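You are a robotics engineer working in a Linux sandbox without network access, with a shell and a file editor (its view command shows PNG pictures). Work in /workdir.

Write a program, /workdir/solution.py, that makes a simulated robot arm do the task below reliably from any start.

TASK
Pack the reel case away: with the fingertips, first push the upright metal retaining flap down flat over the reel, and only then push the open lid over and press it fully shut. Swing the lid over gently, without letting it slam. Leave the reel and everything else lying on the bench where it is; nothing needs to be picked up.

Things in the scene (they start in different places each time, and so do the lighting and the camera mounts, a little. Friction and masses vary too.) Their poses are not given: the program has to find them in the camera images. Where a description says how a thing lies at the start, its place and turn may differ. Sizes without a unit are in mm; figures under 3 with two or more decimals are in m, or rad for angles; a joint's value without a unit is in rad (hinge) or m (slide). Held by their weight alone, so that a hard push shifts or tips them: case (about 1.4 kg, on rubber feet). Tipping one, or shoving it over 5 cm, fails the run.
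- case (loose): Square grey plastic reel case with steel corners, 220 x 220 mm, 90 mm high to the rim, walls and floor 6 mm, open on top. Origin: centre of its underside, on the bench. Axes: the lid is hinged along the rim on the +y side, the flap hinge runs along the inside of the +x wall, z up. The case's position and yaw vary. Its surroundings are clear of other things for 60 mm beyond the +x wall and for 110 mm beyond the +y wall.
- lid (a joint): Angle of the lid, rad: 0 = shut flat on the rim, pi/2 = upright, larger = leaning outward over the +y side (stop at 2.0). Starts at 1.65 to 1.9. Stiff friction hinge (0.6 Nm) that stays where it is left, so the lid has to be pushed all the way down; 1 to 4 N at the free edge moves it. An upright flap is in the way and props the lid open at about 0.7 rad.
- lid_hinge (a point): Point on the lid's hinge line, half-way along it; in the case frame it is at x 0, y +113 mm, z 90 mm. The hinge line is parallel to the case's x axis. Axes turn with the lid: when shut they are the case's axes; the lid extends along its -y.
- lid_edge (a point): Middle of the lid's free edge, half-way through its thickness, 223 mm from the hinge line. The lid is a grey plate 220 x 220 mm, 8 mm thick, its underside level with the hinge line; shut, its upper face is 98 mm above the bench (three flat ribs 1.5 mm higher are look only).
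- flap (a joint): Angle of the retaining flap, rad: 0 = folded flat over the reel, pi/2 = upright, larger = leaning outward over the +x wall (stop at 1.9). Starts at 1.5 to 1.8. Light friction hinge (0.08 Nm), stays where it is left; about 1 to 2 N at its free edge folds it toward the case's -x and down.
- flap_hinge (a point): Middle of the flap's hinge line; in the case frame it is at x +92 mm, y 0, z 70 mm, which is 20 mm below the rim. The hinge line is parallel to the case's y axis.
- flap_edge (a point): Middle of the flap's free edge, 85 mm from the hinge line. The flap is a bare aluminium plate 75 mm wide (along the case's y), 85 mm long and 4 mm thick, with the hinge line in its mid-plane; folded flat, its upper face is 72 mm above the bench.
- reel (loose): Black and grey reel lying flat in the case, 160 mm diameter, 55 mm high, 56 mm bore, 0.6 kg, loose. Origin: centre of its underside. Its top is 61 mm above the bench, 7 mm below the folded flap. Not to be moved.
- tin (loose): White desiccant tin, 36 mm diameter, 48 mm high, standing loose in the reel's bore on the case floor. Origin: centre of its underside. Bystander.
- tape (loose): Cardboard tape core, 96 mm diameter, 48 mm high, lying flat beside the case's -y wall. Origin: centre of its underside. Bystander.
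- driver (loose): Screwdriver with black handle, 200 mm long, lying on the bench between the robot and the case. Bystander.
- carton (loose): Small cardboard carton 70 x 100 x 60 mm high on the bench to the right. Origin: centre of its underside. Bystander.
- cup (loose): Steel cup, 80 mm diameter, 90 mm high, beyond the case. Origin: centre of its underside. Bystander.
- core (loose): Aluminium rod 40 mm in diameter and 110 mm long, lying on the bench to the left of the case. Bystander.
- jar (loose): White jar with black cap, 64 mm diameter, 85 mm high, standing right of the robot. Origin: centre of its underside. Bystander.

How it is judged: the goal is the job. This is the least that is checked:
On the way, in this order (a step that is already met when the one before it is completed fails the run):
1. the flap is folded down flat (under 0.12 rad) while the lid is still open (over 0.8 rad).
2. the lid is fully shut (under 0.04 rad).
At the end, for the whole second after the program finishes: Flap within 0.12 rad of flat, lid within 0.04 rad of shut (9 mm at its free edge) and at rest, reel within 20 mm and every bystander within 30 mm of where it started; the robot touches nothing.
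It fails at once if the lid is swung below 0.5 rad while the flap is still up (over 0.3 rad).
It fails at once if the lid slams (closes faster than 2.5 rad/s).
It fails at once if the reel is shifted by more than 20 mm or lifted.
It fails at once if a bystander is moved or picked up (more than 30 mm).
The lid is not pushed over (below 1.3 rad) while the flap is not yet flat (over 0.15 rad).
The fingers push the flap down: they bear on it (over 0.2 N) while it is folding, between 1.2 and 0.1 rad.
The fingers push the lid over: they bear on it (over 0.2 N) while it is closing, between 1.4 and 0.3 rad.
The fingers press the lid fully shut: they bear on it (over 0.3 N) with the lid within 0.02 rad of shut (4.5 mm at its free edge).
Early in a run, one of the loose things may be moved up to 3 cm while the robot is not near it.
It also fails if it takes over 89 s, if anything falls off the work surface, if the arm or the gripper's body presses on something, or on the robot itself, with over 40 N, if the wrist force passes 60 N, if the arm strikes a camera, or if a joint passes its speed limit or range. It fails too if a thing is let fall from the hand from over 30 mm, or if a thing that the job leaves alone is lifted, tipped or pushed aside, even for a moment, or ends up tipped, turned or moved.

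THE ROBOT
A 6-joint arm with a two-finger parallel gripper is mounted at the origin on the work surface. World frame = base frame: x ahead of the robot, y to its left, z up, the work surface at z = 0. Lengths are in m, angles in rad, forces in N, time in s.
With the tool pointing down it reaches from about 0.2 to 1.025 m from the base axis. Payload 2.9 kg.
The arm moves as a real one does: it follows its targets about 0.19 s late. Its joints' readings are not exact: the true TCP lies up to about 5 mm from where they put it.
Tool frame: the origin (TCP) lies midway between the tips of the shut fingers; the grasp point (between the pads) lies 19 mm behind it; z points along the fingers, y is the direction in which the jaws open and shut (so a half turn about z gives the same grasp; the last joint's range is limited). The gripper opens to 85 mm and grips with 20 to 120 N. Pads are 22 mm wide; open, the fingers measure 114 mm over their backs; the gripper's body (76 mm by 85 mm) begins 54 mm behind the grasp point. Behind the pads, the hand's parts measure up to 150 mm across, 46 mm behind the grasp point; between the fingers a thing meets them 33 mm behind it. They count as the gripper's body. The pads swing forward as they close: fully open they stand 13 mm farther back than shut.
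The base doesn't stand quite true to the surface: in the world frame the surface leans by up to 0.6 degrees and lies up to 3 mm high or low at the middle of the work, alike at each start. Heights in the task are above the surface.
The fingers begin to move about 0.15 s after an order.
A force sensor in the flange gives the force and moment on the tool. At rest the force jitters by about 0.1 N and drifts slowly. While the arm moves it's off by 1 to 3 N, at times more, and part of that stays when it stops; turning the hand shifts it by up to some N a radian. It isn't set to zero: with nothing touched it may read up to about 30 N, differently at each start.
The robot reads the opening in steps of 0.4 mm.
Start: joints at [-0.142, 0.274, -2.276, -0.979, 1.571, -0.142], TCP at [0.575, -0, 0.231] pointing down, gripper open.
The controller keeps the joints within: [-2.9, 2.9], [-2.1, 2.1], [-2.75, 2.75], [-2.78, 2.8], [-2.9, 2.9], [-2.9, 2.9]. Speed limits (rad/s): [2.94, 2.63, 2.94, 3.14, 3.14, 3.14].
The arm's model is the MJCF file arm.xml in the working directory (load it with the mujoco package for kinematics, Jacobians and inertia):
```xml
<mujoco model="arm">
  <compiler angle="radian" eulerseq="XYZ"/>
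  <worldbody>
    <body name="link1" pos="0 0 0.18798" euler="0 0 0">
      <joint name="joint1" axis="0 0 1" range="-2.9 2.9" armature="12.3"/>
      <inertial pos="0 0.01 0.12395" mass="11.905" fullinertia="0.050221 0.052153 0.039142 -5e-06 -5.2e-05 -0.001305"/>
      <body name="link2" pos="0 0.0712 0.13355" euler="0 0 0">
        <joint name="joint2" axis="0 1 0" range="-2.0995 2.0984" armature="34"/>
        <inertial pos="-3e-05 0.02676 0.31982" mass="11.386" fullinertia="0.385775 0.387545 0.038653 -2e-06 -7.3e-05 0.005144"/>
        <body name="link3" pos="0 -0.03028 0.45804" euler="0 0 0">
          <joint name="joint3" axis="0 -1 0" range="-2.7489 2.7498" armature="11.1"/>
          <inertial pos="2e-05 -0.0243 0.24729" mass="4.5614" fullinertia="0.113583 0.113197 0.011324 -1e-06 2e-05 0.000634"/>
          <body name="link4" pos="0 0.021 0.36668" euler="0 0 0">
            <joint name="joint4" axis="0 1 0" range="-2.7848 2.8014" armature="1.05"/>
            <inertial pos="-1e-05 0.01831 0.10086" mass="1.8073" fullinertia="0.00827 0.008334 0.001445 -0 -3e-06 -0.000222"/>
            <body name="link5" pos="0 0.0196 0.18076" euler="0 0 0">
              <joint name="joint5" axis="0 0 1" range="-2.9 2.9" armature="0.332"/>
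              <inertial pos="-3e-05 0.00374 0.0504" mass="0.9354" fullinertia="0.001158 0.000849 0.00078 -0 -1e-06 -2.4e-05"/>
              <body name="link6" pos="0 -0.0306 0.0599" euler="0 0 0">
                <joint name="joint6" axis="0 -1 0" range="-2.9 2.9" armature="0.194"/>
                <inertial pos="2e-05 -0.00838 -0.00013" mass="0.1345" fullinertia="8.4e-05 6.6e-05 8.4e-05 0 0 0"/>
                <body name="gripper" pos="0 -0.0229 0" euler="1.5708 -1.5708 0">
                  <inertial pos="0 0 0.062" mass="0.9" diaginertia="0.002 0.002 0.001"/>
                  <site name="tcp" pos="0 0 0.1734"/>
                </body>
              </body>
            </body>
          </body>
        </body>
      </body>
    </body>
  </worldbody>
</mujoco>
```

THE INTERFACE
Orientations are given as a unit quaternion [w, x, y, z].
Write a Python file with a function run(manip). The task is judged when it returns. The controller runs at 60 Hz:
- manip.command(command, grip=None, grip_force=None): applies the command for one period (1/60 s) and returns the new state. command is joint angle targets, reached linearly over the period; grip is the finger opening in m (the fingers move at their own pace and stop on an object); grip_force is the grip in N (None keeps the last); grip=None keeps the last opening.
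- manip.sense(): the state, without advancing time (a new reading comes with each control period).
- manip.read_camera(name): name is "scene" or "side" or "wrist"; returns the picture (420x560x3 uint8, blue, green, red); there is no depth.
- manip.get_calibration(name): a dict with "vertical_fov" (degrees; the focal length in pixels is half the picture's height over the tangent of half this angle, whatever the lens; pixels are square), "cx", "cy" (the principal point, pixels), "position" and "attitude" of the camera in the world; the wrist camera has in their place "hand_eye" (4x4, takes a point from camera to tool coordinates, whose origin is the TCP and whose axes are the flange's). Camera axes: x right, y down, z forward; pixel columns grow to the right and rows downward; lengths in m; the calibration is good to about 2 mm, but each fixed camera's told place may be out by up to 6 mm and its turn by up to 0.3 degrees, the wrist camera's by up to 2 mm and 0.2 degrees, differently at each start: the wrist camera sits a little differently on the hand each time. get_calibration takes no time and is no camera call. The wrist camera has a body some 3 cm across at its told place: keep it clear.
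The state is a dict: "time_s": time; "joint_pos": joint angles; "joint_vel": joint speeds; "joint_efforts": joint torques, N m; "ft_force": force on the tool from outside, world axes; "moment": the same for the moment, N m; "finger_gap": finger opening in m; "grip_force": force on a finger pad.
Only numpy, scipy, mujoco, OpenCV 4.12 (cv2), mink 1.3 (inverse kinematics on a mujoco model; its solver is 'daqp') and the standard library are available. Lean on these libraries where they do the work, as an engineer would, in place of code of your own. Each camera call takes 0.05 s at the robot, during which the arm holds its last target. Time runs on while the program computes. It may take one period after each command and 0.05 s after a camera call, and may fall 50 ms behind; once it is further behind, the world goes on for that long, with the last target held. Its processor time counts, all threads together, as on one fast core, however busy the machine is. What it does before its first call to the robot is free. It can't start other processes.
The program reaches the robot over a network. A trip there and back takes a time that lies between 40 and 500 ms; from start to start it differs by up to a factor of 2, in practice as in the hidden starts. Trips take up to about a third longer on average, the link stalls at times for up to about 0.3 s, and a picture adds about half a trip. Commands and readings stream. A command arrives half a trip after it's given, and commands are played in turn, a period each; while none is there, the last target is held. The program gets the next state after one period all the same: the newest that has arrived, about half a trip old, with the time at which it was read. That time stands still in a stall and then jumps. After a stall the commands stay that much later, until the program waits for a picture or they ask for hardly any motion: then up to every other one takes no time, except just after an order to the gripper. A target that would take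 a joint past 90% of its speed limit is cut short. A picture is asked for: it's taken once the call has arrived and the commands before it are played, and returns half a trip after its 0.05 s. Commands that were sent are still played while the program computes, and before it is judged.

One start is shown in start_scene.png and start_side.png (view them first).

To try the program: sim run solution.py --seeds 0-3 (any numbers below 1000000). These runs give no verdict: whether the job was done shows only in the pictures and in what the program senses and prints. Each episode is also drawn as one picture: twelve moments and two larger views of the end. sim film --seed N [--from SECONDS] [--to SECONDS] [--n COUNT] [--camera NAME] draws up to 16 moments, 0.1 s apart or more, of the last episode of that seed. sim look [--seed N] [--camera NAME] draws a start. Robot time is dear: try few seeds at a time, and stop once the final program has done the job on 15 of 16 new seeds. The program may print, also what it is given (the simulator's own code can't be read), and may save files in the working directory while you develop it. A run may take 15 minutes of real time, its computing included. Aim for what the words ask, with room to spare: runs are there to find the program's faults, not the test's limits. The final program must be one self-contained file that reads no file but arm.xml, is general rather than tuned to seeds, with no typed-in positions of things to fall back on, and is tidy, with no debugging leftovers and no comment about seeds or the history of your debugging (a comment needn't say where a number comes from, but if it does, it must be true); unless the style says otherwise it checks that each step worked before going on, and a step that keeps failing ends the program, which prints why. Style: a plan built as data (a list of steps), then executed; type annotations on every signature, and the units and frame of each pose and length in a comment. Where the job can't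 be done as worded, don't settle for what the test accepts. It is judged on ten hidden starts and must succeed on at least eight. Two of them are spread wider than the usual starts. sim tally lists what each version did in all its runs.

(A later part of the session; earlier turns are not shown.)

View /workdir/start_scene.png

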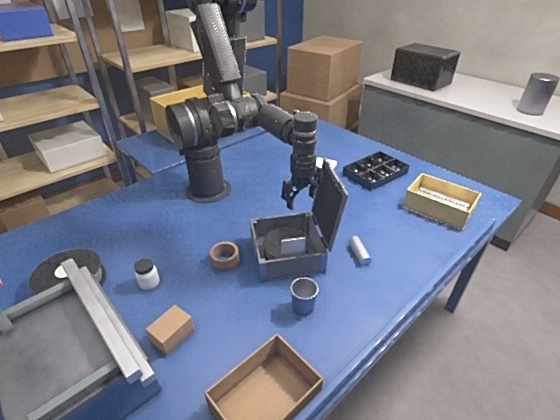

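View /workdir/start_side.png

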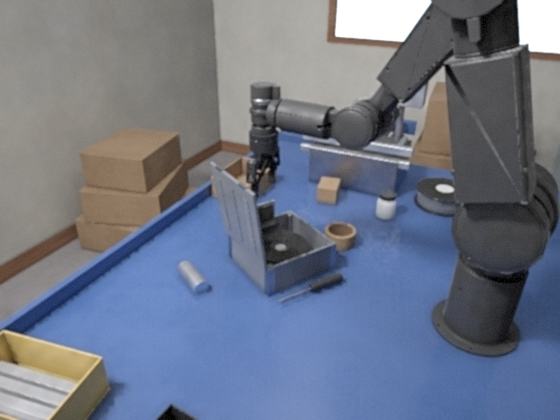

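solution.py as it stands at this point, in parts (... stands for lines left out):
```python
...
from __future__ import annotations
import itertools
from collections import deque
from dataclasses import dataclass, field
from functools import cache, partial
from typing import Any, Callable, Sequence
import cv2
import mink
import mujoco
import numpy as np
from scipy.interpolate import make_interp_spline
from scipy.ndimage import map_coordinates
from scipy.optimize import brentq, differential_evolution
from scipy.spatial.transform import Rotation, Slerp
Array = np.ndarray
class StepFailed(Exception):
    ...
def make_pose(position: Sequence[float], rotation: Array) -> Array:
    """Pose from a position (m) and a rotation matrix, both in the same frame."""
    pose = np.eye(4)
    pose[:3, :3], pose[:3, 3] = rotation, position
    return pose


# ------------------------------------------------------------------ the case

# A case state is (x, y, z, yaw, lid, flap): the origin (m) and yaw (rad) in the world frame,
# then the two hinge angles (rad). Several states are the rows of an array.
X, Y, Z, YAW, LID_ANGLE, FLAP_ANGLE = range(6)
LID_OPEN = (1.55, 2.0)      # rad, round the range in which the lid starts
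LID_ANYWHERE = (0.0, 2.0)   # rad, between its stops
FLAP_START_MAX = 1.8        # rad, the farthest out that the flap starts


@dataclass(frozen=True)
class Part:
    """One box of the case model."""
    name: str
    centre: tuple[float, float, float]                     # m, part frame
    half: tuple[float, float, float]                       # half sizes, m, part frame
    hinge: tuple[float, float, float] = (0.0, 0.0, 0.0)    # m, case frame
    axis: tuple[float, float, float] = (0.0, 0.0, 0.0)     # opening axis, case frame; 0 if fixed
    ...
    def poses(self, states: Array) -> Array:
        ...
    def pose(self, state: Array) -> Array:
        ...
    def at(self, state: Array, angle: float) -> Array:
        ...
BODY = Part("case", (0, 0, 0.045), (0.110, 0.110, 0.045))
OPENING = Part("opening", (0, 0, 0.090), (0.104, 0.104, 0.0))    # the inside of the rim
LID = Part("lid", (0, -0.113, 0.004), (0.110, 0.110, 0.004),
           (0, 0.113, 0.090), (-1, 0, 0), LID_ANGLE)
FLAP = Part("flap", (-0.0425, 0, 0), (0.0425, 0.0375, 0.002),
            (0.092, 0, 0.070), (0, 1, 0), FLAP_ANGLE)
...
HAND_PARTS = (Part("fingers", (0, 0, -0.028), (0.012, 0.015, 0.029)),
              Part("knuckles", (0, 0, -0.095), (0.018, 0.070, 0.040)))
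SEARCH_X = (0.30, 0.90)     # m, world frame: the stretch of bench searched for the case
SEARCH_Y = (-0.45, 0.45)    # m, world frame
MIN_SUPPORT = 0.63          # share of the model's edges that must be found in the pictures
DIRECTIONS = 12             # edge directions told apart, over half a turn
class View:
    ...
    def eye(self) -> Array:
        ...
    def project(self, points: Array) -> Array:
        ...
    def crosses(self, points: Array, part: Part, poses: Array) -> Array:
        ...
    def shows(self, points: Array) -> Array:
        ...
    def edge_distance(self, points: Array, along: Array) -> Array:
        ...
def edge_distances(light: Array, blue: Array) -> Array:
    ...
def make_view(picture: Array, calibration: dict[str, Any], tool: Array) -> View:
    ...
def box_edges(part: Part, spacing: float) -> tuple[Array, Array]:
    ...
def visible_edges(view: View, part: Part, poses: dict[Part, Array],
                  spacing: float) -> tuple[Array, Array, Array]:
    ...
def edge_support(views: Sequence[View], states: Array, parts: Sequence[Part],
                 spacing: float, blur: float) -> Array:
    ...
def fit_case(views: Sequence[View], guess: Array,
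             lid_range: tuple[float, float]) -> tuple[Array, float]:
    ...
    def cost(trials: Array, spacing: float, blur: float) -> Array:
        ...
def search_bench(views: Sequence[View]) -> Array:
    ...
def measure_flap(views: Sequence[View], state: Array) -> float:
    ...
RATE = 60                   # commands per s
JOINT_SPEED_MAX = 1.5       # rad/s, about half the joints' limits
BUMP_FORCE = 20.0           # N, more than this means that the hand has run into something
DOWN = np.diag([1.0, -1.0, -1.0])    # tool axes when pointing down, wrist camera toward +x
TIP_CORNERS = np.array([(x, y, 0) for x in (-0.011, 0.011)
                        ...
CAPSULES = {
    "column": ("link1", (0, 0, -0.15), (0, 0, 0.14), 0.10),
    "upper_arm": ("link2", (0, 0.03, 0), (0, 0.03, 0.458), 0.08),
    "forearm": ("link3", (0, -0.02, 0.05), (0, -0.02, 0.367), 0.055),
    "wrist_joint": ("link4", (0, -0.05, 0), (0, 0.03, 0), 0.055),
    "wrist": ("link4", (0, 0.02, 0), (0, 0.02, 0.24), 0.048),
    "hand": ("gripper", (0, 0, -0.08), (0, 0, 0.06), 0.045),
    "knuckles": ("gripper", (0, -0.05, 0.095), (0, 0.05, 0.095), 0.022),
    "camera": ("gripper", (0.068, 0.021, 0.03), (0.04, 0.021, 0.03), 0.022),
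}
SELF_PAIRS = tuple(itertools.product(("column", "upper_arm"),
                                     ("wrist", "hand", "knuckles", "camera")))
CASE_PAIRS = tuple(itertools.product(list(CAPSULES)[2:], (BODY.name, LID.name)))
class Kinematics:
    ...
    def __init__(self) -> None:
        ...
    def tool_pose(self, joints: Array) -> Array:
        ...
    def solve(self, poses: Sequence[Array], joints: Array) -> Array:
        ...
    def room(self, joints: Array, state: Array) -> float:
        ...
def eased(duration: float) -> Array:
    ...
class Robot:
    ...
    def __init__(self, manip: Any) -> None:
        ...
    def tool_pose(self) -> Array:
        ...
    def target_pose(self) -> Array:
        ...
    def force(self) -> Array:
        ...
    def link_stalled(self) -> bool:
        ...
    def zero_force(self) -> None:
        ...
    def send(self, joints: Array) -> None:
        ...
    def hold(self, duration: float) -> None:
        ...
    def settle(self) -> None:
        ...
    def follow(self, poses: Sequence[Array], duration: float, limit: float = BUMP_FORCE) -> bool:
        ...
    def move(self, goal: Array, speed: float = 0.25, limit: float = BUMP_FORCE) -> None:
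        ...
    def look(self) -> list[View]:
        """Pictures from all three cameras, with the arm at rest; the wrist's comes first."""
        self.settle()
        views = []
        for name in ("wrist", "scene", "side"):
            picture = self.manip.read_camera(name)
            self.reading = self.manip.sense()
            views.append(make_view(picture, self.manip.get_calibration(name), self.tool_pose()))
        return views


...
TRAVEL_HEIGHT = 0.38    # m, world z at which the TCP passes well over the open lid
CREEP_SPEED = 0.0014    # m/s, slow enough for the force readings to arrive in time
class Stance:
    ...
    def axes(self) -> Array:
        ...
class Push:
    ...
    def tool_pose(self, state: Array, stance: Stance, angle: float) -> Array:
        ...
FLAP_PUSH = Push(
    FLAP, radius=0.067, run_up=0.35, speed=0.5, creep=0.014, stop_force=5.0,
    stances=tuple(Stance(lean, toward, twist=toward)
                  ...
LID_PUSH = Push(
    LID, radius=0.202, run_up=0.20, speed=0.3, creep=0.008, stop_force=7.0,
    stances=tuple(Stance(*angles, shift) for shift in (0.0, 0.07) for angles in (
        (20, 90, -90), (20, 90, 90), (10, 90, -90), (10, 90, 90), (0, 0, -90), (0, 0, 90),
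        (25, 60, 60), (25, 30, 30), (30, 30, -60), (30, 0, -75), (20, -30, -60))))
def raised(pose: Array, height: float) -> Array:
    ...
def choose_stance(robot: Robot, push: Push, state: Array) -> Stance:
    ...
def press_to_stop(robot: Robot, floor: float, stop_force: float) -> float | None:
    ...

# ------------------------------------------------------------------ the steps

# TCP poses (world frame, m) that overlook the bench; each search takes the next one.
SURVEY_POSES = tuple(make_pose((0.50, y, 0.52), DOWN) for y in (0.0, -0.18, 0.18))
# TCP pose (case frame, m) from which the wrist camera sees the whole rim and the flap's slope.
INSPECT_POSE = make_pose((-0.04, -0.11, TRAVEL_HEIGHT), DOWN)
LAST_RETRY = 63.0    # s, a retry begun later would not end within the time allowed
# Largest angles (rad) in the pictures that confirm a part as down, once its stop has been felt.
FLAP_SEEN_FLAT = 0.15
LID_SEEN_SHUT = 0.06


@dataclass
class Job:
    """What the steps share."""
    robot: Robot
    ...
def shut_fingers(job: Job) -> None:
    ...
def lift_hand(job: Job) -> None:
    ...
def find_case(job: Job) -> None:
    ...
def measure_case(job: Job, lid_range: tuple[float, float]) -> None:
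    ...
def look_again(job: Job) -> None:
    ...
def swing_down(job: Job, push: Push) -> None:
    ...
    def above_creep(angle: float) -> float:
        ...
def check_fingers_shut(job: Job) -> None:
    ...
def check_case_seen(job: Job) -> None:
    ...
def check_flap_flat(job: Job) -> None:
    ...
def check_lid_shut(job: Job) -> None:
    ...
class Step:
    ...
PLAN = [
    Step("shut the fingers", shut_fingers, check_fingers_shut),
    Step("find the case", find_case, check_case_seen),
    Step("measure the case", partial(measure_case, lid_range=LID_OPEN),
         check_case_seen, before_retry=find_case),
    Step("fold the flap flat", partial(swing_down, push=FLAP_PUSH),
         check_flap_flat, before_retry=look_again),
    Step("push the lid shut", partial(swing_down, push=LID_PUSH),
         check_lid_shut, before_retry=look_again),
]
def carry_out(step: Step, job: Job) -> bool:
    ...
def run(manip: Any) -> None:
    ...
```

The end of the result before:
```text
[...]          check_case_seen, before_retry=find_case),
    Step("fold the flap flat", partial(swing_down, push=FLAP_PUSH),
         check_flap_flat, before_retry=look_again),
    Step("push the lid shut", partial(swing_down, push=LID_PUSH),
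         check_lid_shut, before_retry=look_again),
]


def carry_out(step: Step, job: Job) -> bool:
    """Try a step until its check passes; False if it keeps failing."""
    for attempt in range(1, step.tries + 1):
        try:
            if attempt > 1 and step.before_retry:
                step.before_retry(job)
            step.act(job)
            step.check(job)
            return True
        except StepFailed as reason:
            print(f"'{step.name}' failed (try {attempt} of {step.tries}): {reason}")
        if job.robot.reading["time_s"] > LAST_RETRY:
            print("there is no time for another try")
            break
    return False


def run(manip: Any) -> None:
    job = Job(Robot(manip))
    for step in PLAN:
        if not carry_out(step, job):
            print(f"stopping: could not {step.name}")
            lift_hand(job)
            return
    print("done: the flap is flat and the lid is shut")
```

```bash
cd /workdir; python - <<'E'
s=open('solution.py').read()
s=s.replace("with the arm at rest; the wrist's comes first.","with the arm at rest.")
s=s.replace("LAST_RETRY = 63.0    # s, a retry begun later would not end","LAST_RETRY = 61.0    # s, a retry begun later might not end").replace("LID_SEEN_SHUT = 0.06","LID_SEEN_SHUT = 0.08")
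s=s.replace('"""One box of the case model."""','"""A box, fixed or on a hinge."""')
open('solution.py','w').write(s)
E
sim run solution.py --seeds 100-103; sim run solution.py --seeds 104-107
```

```text
seed 100: ran (55.13 s, 3.67 s of it while the program computed)
  peaks (forces smoothed over 0.04 s; joint_speed as a share of its limit): {'wrist_N': 21.26, 'joint_speed': 0.47}
  printed:
    case at (0.539, 0.077) m, yaw -0.546 rad, lid 1.682 rad; 81% of its edges found
    case at (0.539, 0.078) m, yaw -0.544 rad, lid 1.693 rad; 79% of its edges found
    flap's stop felt +3.5 mm from expected
    case at (0.539, 0.078) m, yaw -0.544 rad, lid 1.687 rad; 80% of its edges found
    flap seen at -0.02 rad
    lid's stop felt +1.4 mm from expected
    case at (0.540, 0.079) m, yaw -0.544 rad, lid -0.011 rad; 83% of its edges found
    done: the flap is flat and the lid is shut
seed 101: ran (55.19 s, 3.65 s of it while the program computed)
  peaks (forces smoothed over 0.04 s; joint_speed as a share of its limit): {'wrist_N': 24.7, 'joint_speed': 0.44}
  printed:
    case at (0.450, 0.034) m, yaw -0.258 rad, lid 1.716 rad; 83% of its edges found
    case at (0.449, 0.035) m, yaw -0.258 rad, lid 1.721 rad; 81% of its edges found
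    flap's stop felt +3.4 mm from expected
    case at (0.449, 0.035) m, yaw -0.257 rad, lid 1.717 rad; 82% of its edges found
    flap seen at 0.00 rad
    lid's stop felt +1.3 mm from expected
    case at (0.449, 0.034) m, yaw -0.257 rad, lid -0.010 rad; 86% of its edges found
    done: the flap is flat and the lid is shut
seed 102: ran (54.06 s, 3.46 s of it while the program computed)
  peaks (forces smoothed over 0.04 s; joint_speed as a share of its limit): {'wrist_N': 24.03, 'joint_speed': 0.44}
  printed:
    case at (0.450, -0.001) m, yaw -0.247 rad, lid 1.856 rad; 79% of its edges found
    case at (0.448, -0.001) m, yaw -0.249 rad, lid 1.848 rad; 78% of its edges found
    flap's stop felt +3.7 mm from expected
    case at (0.448, -0.001) m, yaw -0.250 rad, lid 1.848 rad; 79% of its edges found
    flap seen at 0.00 rad
    lid's stop felt +1.3 mm from expected
    case at (0.448, -0.002) m, yaw -0.248 rad, lid -0.011 rad; 77% of its edges found
    done: the flap is flat and the lid is shut
seed 103: ran (54.74 s, 3.69 s of it while the program computed)
  peaks (forces smoothed over 0.04 s; joint_speed as a share of its limit): {'wrist_N': 22.11, 'joint_speed': 0.43}
  printed:
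    case at (0.479, 0.084) m, yaw 0.116 rad, lid 1.889 rad; 81% of its edges found
    case at (0.480, 0.084) m, yaw 0.119 rad, lid 1.889 rad; 79% of its edges found
    flap's stop felt +3.2 mm from expected
    case at (0.480, 0.084) m, yaw 0.119 rad, lid 1.892 rad; 79% of its edges found
    flap seen at 0.00 rad
    lid's stop felt +1.4 mm from expected
    case at (0.480, 0.085) m, yaw 0.125 rad, lid -0.010 rad; 76% of its edges found
    done: the flap is flat and the lid is shut
seed 100 drawn, picture: /workdir/pics/film_15_100.png
seed 101 drawn, picture: /workdir/pics/film_15_101.png
seed 102 drawn, picture: /workdir/pics/film_15_102.png
seed 103 drawn, picture: /workdir/pics/film_15_103.png
4 run
seed 104: ran (56.48 s, 3.51 s of it while the program computed)
  peaks (forces smoothed over 0.04 s; joint_speed as a share of its limit): {'wrist_N': 23.76, 'joint_speed': 0.47}
  printed:
    case at (0.489, 0.112) m, yaw -0.444 rad, lid 1.796 rad; 80% of its edges found
    case at (0.490, 0.113) m, yaw -0.450 rad, lid 1.795 rad; 76% of its edges found
    flap's stop felt +3.1 mm from expected
    case at (0.490, 0.113) m, yaw -0.447 rad, lid 1.798 rad; 79% of its edges found
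    flap seen at -0.04 rad
    lid's stop felt +1.3 mm from expected
    case at (0.489, 0.113) m, yaw -0.442 rad, lid -0.009 rad; 83% of its edges found
    done: the flap is flat and the lid is shut
seed 105: ran (56.4 s, 3.23 s of it while the program computed)
  peaks (forces smoothed over 0.04 s; joint_speed as a share of its limit): {'wrist_N': 19.91, 'joint_speed': 0.47}
  printed:
    case at (0.544, 0.192) m, yaw -0.003 rad, lid 1.756 rad; 79% of its edges found
    case at (0.544, 0.193) m, yaw -0.009 rad, lid 1.753 rad; 75% of its edges found
    flap's stop felt +2.8 mm from expected
    case at (0.545, 0.192) m, yaw -0.005 rad, lid 1.758 rad; 77% of its edges found
    flap seen at 0.00 rad
    lid's stop felt +1.7 mm from expected
    case at (0.537, 0.194) m, yaw -0.005 rad, lid 0.012 rad; 76% of its edges found
    done: the flap is flat and the lid is shut
seed 106: ran (57.17 s, 3.27 s of it while the program computed)
  peaks (forces smoothed over 0.04 s; joint_speed as a share of its limit): {'wrist_N': 21.82, 'joint_speed': 0.46}
  printed:
    case at (0.505, -0.045) m, yaw 0.409 rad, lid 1.742 rad; 83% of its edges found
    case at (0.503, -0.045) m, yaw 0.401 rad, lid 1.755 rad; 81% of its edges found
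    flap's stop felt +4.2 mm from expected
    case at (0.503, -0.045) m, yaw 0.402 rad, lid 1.763 rad; 83% of its edges found
    flap seen at -0.02 rad
    lid's stop felt +2.2 mm from expected
    case at (0.503, -0.045) m, yaw 0.401 rad, lid 0.019 rad; 80% of its edges found
    done: the flap is flat and the lid is shut
seed 107: ran (55.76 s, 3.62 s of it while the program computed)
  peaks (forces smoothed over 0.04 s; joint_speed as a share of its limit): {'wrist_N': 20.61, 'joint_speed': 0.41}
  printed:
    case at (0.473, -0.057) m, yaw 0.252 rad, lid 1.923 rad; 83% of its edges found
    case at (0.471, -0.057) m, yaw 0.253 rad, lid 1.944 rad; 78% of its edges found
    flap's stop felt +4.1 mm from expected
    case at (0.471, -0.057) m, yaw 0.255 rad, lid 1.944 rad; 79% of its edges found
    flap seen at -0.02 rad
    lid's stop felt +1.5 mm from expected
    case at (0.471, -0.056) m, yaw 0.249 rad, lid -0.010 rad; 82% of its edges found
    done: the flap is flat and the lid is shut
seed 104 drawn, picture: /workdir/pics/film_19_104.png
seed 105 drawn, picture: /workdir/pics/film_19_105.png
seed 106 drawn, picture: /workdir/pics/film_19_106.png
seed 107 drawn, picture: /workdir/pics/film_19_107.png
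4 run
```

```bash
cd /workdir; sim film --seed 105 --from 33 --to 53 --n 6 --camera side; sim film --seed 107 --from 0 --to 4 --n 6 --camera scene; ls -t pics | head -3
```

View /workdir/pics/film_19_105.png

```text
picture: /workdir/pics/part_2_105.png
picture: /workdir/pics/part_3_107.png
part_3_107.png
part_2_105.png
film_19_107.png
```

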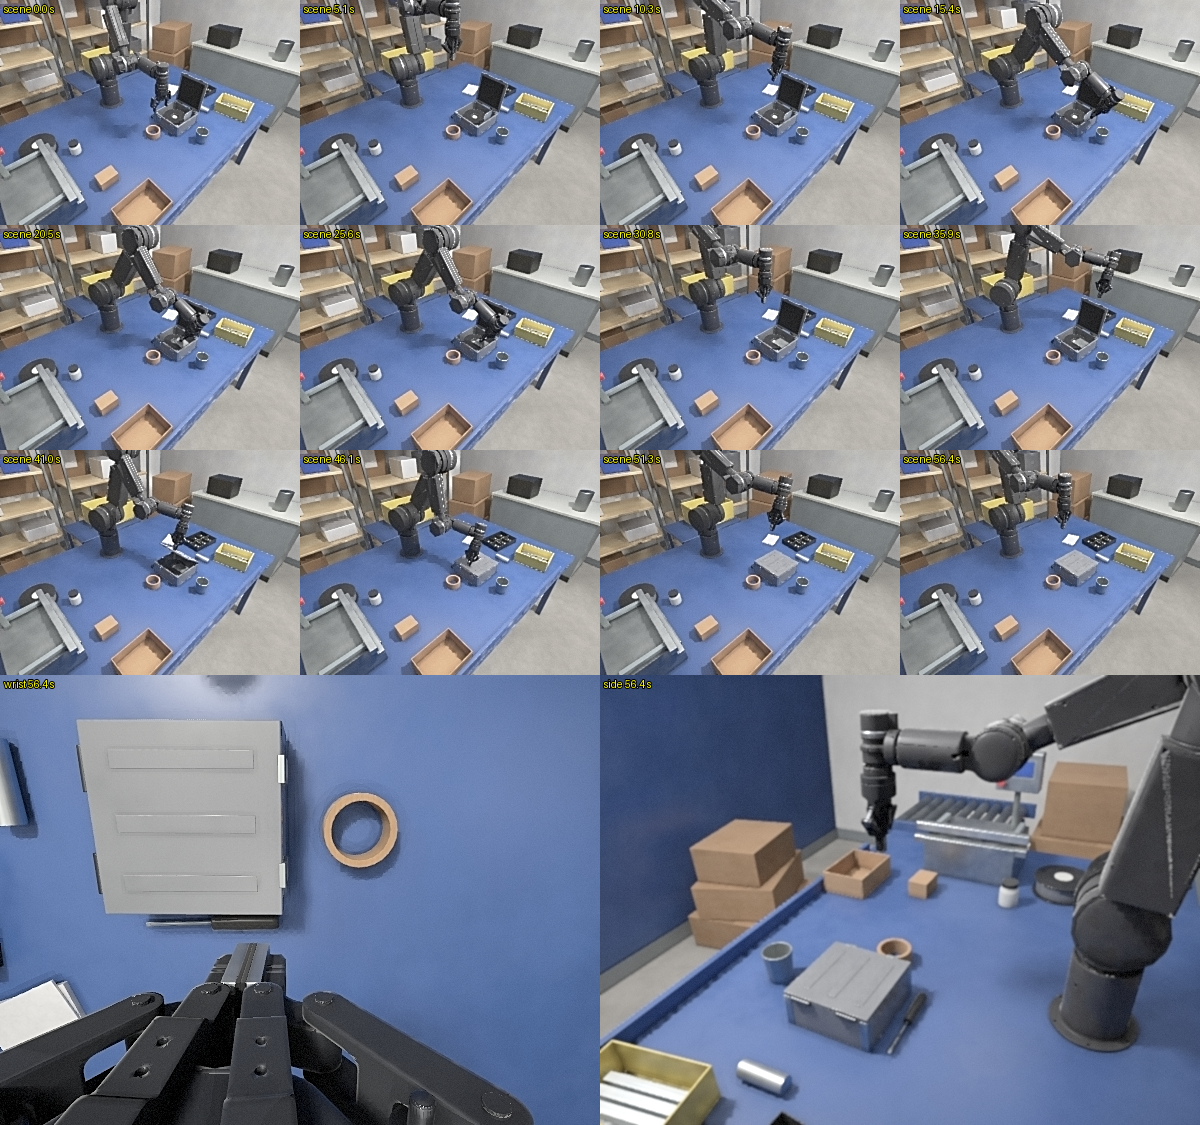

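View /workdir/pics/part_3_107.png

```bash
cd /workdir; sim run solution.py --seeds 108-111; sim run solution.py --seeds 112-115
```

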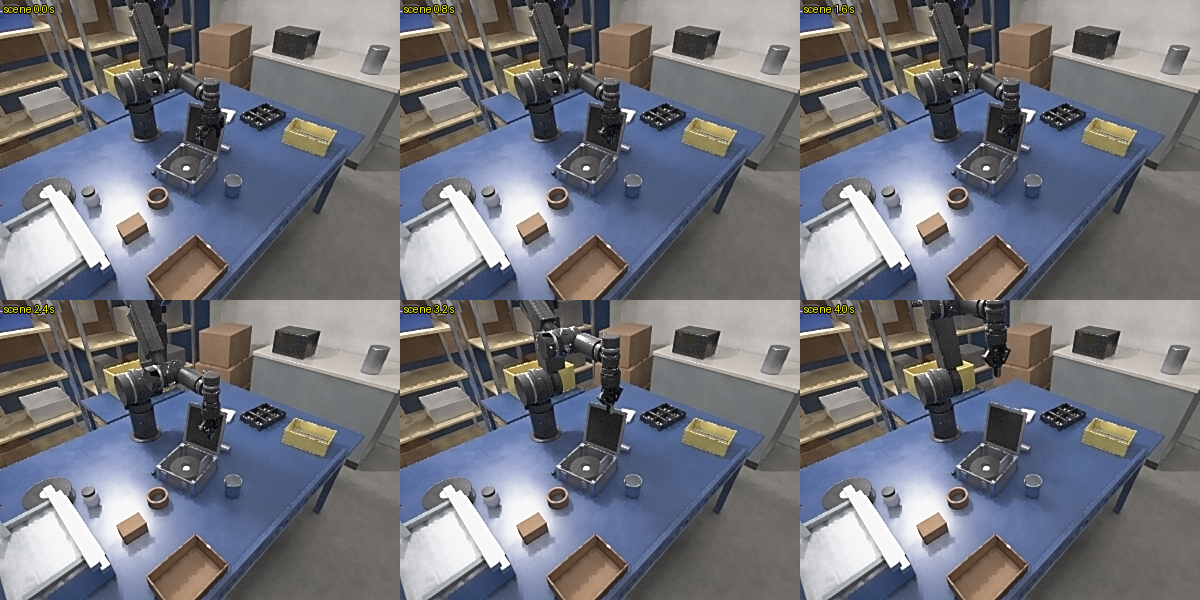

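```text
seed 108: ran (57.23 s, 3.57 s of it while the program computed)
  peaks (forces smoothed over 0.04 s; joint_speed as a share of its limit): {'wrist_N': 23.16, 'joint_speed': 0.44}
  printed:
    case at (0.436, 0.009) m, yaw -0.188 rad, lid 1.900 rad; 80% of its edges found
    case at (0.435, 0.009) m, yaw -0.192 rad, lid 1.917 rad; 80% of its edges found
    flap's stop felt +3.6 mm from expected
    case at (0.435, 0.009) m, yaw -0.192 rad, lid 1.919 rad; 81% of its edges found
    flap seen at 0.00 rad
    lid's stop felt +2.1 mm from expected
    case at (0.435, 0.009) m, yaw -0.193 rad, lid -0.009 rad; 82% of its edges found
    done: the flap is flat and the lid is shut
seed 109: ran (57.33 s, 3.74 s of it while the program computed)
  peaks (forces smoothed over 0.04 s; joint_speed as a share of its limit): {'wrist_N': 21.43, 'joint_speed': 0.47}
  printed:
    case at (0.541, 0.030) m, yaw -0.209 rad, lid 1.660 rad; 77% of its edges found
    case at (0.539, 0.025) m, yaw -0.210 rad, lid 1.704 rad; 73% of its edges found
    flap's stop felt +3.8 mm from expected
    case at (0.539, 0.024) m, yaw -0.213 rad, lid 1.714 rad; 76% of its edges found
    flap seen at 0.02 rad
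    lid's stop felt +1.6 mm from expected
    case at (0.534, 0.028) m, yaw -0.209 rad, lid -0.010 rad; 69% of its edges found
    done: the flap is flat and the lid is shut
seed 110: ran (54.96 s, 3.62 s of it while the program computed)
  peaks (forces smoothed over 0.04 s; joint_speed as a share of its limit): {'wrist_N': 19.39, 'joint_speed': 0.47}
  printed:
    case at (0.549, 0.071) m, yaw -0.012 rad, lid 1.739 rad; 77% of its edges found
    case at (0.548, 0.071) m, yaw -0.013 rad, lid 1.734 rad; 75% of its edges found
    flap's stop felt +3.5 mm from expected
    case at (0.548, 0.071) m, yaw -0.012 rad, lid 1.738 rad; 76% of its edges found
    flap seen at -0.04 rad
    lid's stop felt +1.6 mm from expected
    case at (0.549, 0.070) m, yaw -0.012 rad, lid -0.009 rad; 71% of its edges found
    done: the flap is flat and the lid is shut
seed 111: ran (53.78 s, 3.59 s of it while the program computed)
  peaks (forces smoothed over 0.04 s; joint_speed as a share of its limit): {'wrist_N': 21.92, 'joint_speed': 0.47}
  printed:
    case at (0.451, -0.059) m, yaw 0.170 rad, lid 1.690 rad; 82% of its edges found
    case at (0.448, -0.060) m, yaw 0.168 rad, lid 1.703 rad; 79% of its edges found
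    flap's stop felt +4.1 mm from expected
    case at (0.449, -0.059) m, yaw 0.170 rad, lid 1.705 rad; 80% of its edges found
    flap seen at 0.02 rad
    lid's stop felt +2.3 mm from expected
    case at (0.448, -0.060) m, yaw 0.167 rad, lid -0.010 rad; 81% of its edges found
    done: the flap is flat and the lid is shut
seed 108 drawn, picture: /workdir/pics/film_23_108.png
seed 109 drawn, picture: /workdir/pics/film_23_109.png
seed 110 drawn, picture: /workdir/pics/film_23_110.png
seed 111 drawn, picture: /workdir/pics/film_23_111.png
4 run
seed 112: ran (56.96 s, 3.63 s of it while the program computed)
  peaks (forces smoothed over 0.04 s; joint_speed as a share of its limit): {'wrist_N': 21.99, 'joint_speed': 0.46}
  printed:
    case at (0.593, 0.133) m, yaw -0.581 rad, lid 1.650 rad; 77% of its edges found
    case at (0.593, 0.133) m, yaw -0.572 rad, lid 1.658 rad; 75% of its edges found
    flap's stop felt +3.3 mm from expected
    case at (0.594, 0.133) m, yaw -0.573 rad, lid 1.653 rad; 76% of its edges found
    flap seen at -0.02 rad
    lid's stop felt +1.4 mm from expected
    case at (0.593, 0.133) m, yaw -0.571 rad, lid -0.011 rad; 78% of its edges found
    done: the flap is flat and the lid is shut
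seed 113: ran (53.18 s, 3.41 s of it while the program computed)
  peaks (forces smoothed over 0.04 s; joint_speed as a share of its limit): {'wrist_N': 21.24, 'joint_speed': 0.42}
  printed:
    case at (0.454, -0.078) m, yaw 0.114 rad, lid 1.868 rad; 81% of its edges found
    case at (0.452, -0.077) m, yaw 0.107 rad, lid 1.880 rad; 77% of its edges found
    flap's stop felt +4.2 mm from expected
    case at (0.452, -0.078) m, yaw 0.109 rad, lid 1.886 rad; 81% of its edges found
    flap seen at 0.02 rad
    lid's stop felt +1.5 mm from expected
    case at (0.452, -0.077) m, yaw 0.108 rad, lid 0.013 rad; 76% of its edges found
    done: the flap is flat and the lid is shut
seed 114: ran (55.87 s, 3.42 s of it while the program computed)
  peaks (forces smoothed over 0.04 s; joint_speed as a share of its limit): {'wrist_N': 18.19, 'joint_speed': 0.46}
  printed:
    case at (0.569, 0.022) m, yaw 0.497 rad, lid 1.692 rad; 84% of its edges found
    case at (0.570, 0.016) m, yaw 0.494 rad, lid 1.749 rad; 81% of its edges found
    flap's stop felt +3.9 mm from expected
    case at (0.570, 0.016) m, yaw 0.494 rad, lid 1.756 rad; 81% of its edges found
    flap seen at -0.06 rad
    lid's stop felt +1.8 mm from expected
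    case at (0.570, 0.017) m, yaw 0.493 rad, lid 0.012 rad; 78% of its edges found
    done: the flap is flat and the lid is shut
seed 115: ran (54.81 s, 3.33 s of it while the program computed)
  peaks (forces smoothed over 0.04 s; joint_speed as a share of its limit): {'wrist_N': 19.39, 'joint_speed': 0.46}
  printed:
    case at (0.508, -0.066) m, yaw 0.355 rad, lid 1.728 rad; 81% of its edges found
    case at (0.505, -0.066) m, yaw 0.348 rad, lid 1.737 rad; 81% of its edges found
    flap's stop felt +4.4 mm from expected
    case at (0.505, -0.066) m, yaw 0.349 rad, lid 1.734 rad; 81% of its edges found
    flap seen at -0.02 rad
    lid's stop felt +2.2 mm from expected
    case at (0.506, -0.067) m, yaw 0.353 rad, lid -0.012 rad; 82% of its edges found
    done: the flap is flat and the lid is shut
seed 112 drawn, picture: /workdir/pics/film_27_112.png
seed 113 drawn, picture: /workdir/pics/film_27_113.png
seed 114 drawn, picture: /workdir/pics/film_27_114.png
seed 115 drawn, picture: /workdir/pics/film_27_115.png
4 run
```

```bash
cd /workdir; python - <<'E'
import cv2,glob,numpy as np
E=[];D=[]
for s in range(100,116):
    im=cv2.imread(glob.glob(f'pics/film_*_{s}.png')[0])
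    E.append(cv2.resize(im[675:,:],(480,180),interpolation=cv2.INTER_AREA))
    a,b=im[40:225,30:270].astype(int),im[490:675,930:1170].astype(int)
    D.append(cv2.resize(np.clip(128+1.5*(b-a),0,255).astype(np.uint8),None,fx=1.8,fy=1.8))
g=lambda L:np.vstack([np.hstack(L[i:i+4]) for i in range(0,16,4)])
cv2.imwrite('dev/a.png',g(E)); cv2.imwrite('dev/b.png',g(D))
E
sim tally; rm -rf __pycache__
```

View /workdir/dev/a.png

View /workdir/dev/b.png

```text
version 1, dev/collect.py: 3 runs, on seeds 0-2; peak wrist force 1 N, highest fall 0 mm, largest shift of a thing to be left alone 0 mm
version 2, dev/run.py: 1 runs, on seeds 1; peak wrist force 23 N, highest fall 0 mm, largest shift of a thing to be left alone 0 mm
version 3, dev/run.py: 4 runs, on seeds 2,11,13,20; peak wrist force 23 N, highest fall 0 mm, largest shift of a thing to be left alone 0 mm
version 4, dev/run.py: 1 runs, on seeds 20; peak wrist force 22 N, highest fall 0 mm, largest shift of a thing to be left alone 0 mm
version 5, dev/run.py: 1 runs, on seeds 13; peak wrist force 25 N, highest fall 0 mm, largest shift of a thing to be left alone 0 mm
version 6, dev/run.py: 1 runs, on seeds 20; peak wrist force 23 N, highest fall 0 mm, largest shift of a thing to be left alone 0 mm
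version 7, solution.py as it stands: 16 runs, on seeds 100-115; peak wrist force 25 N, highest fall 0 mm, largest shift of a thing to be left alone 1 mm
```

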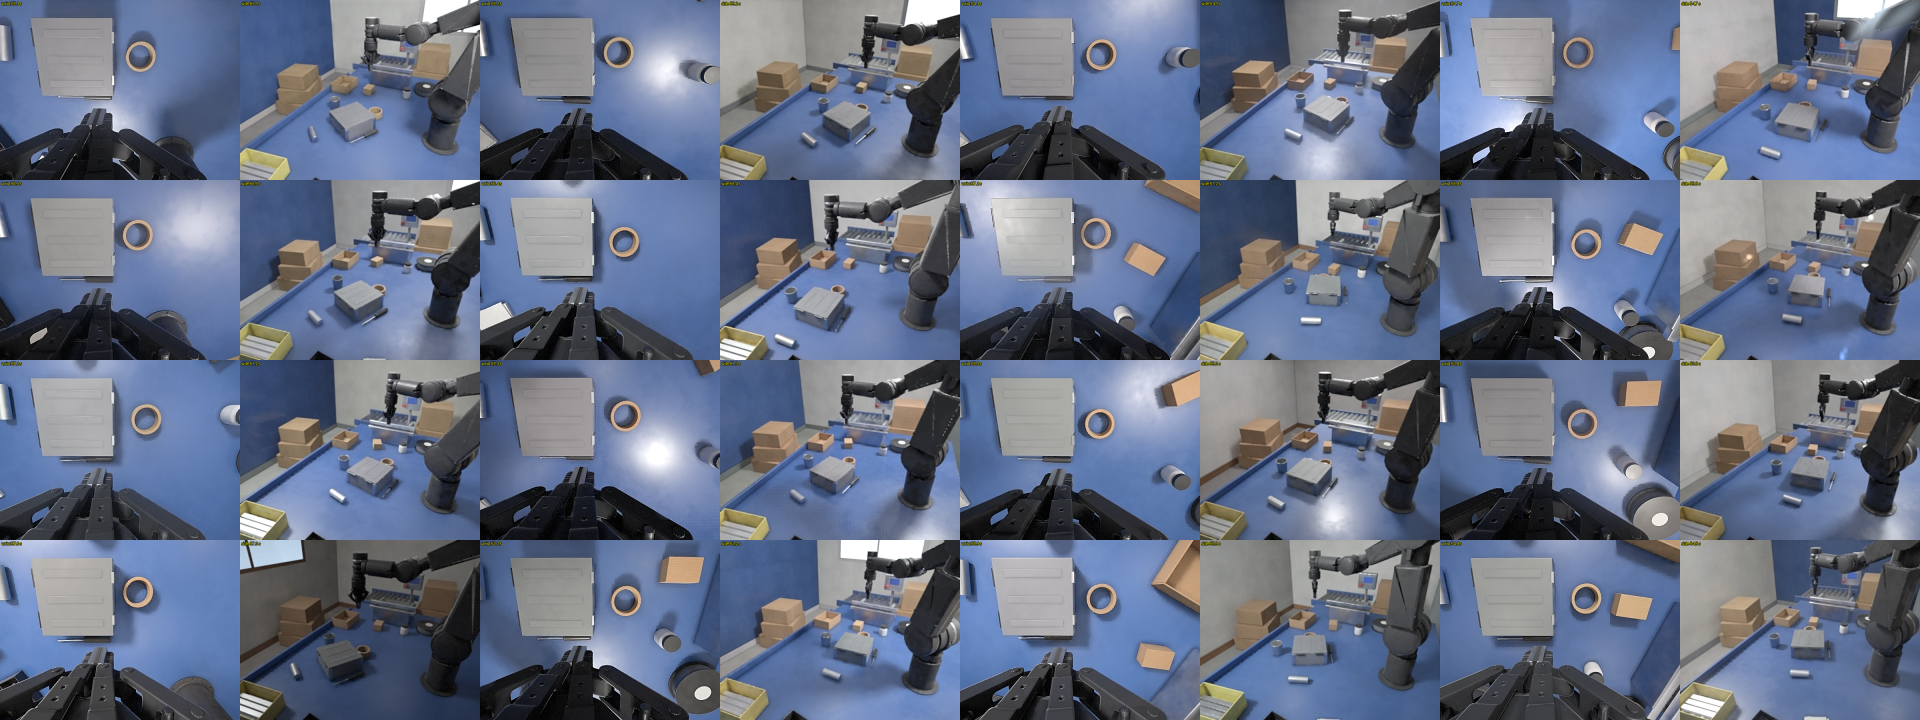

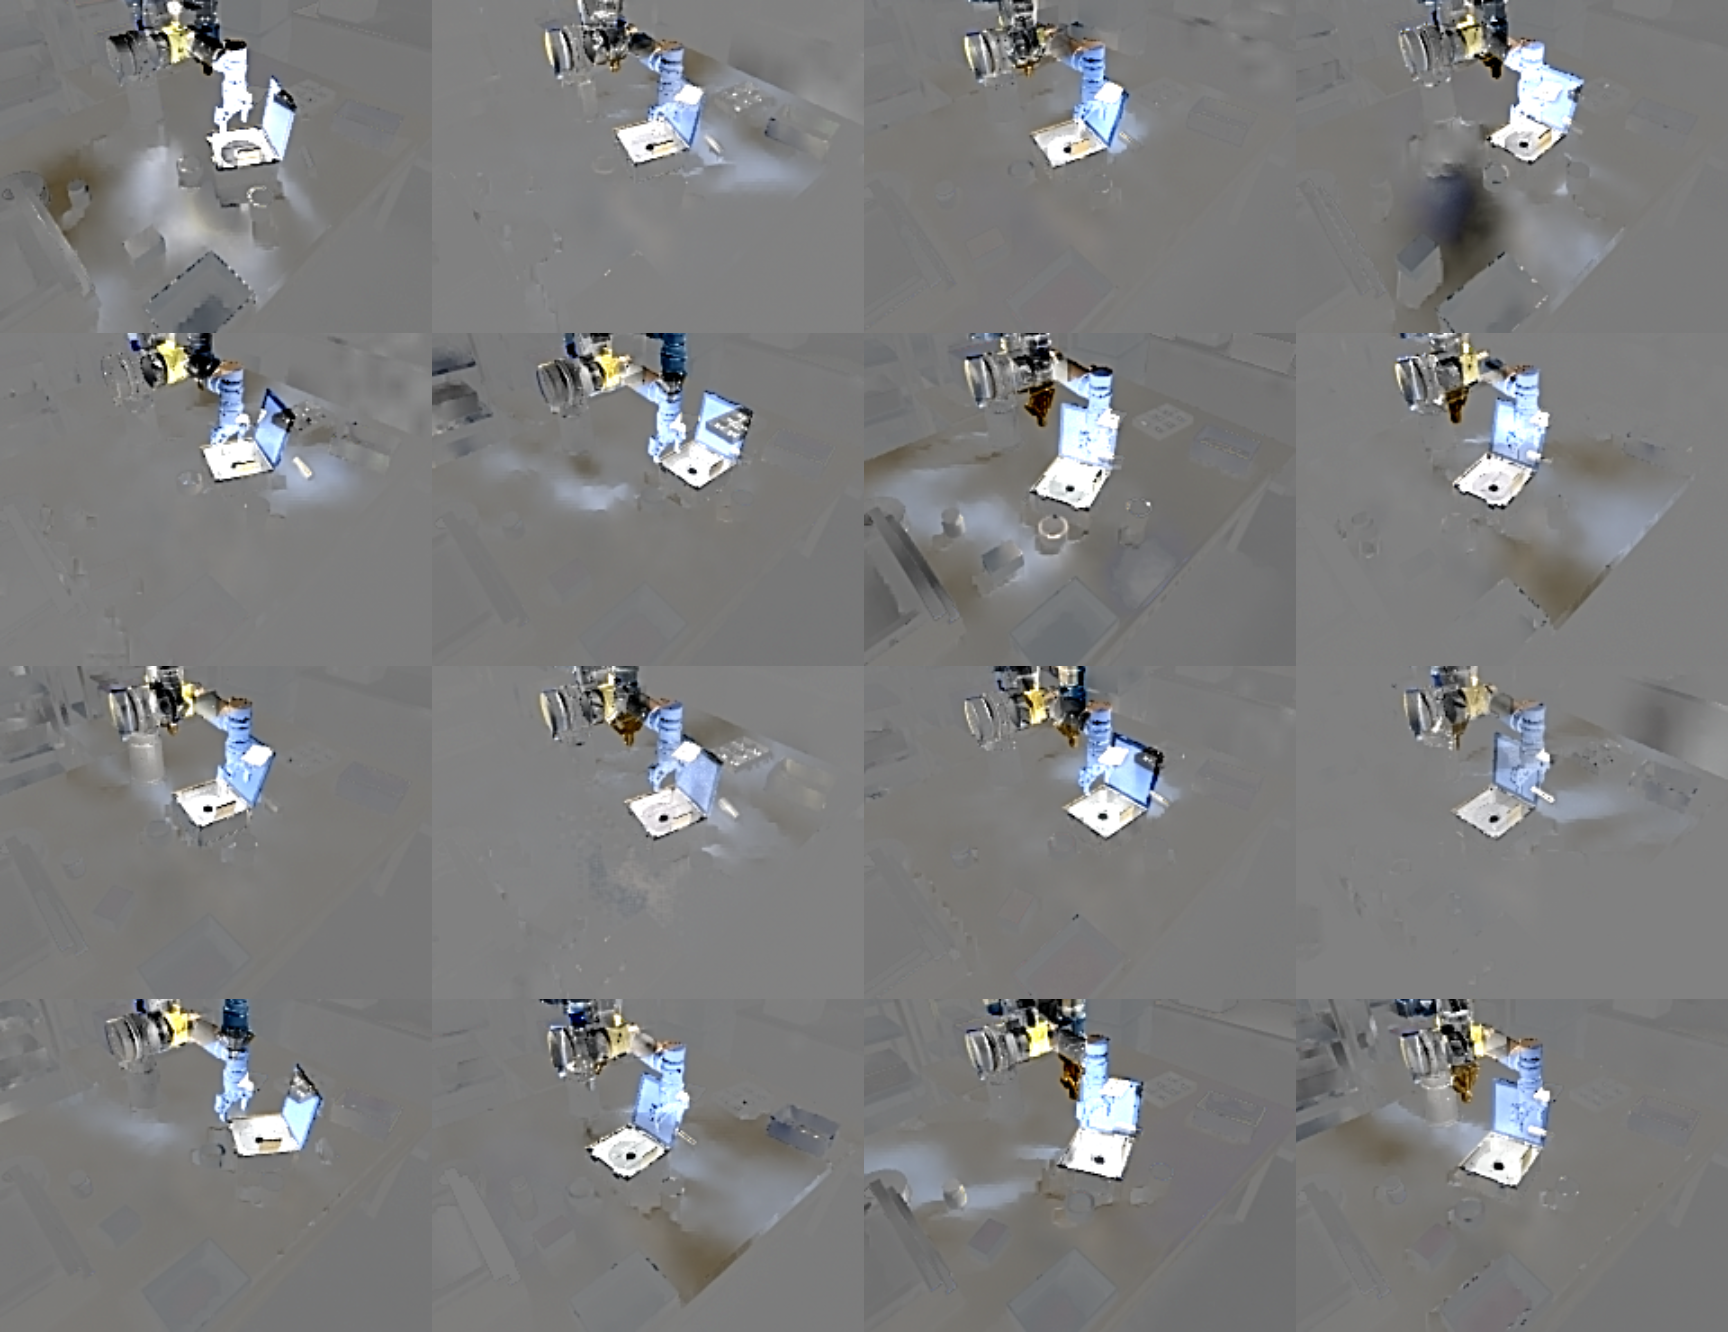

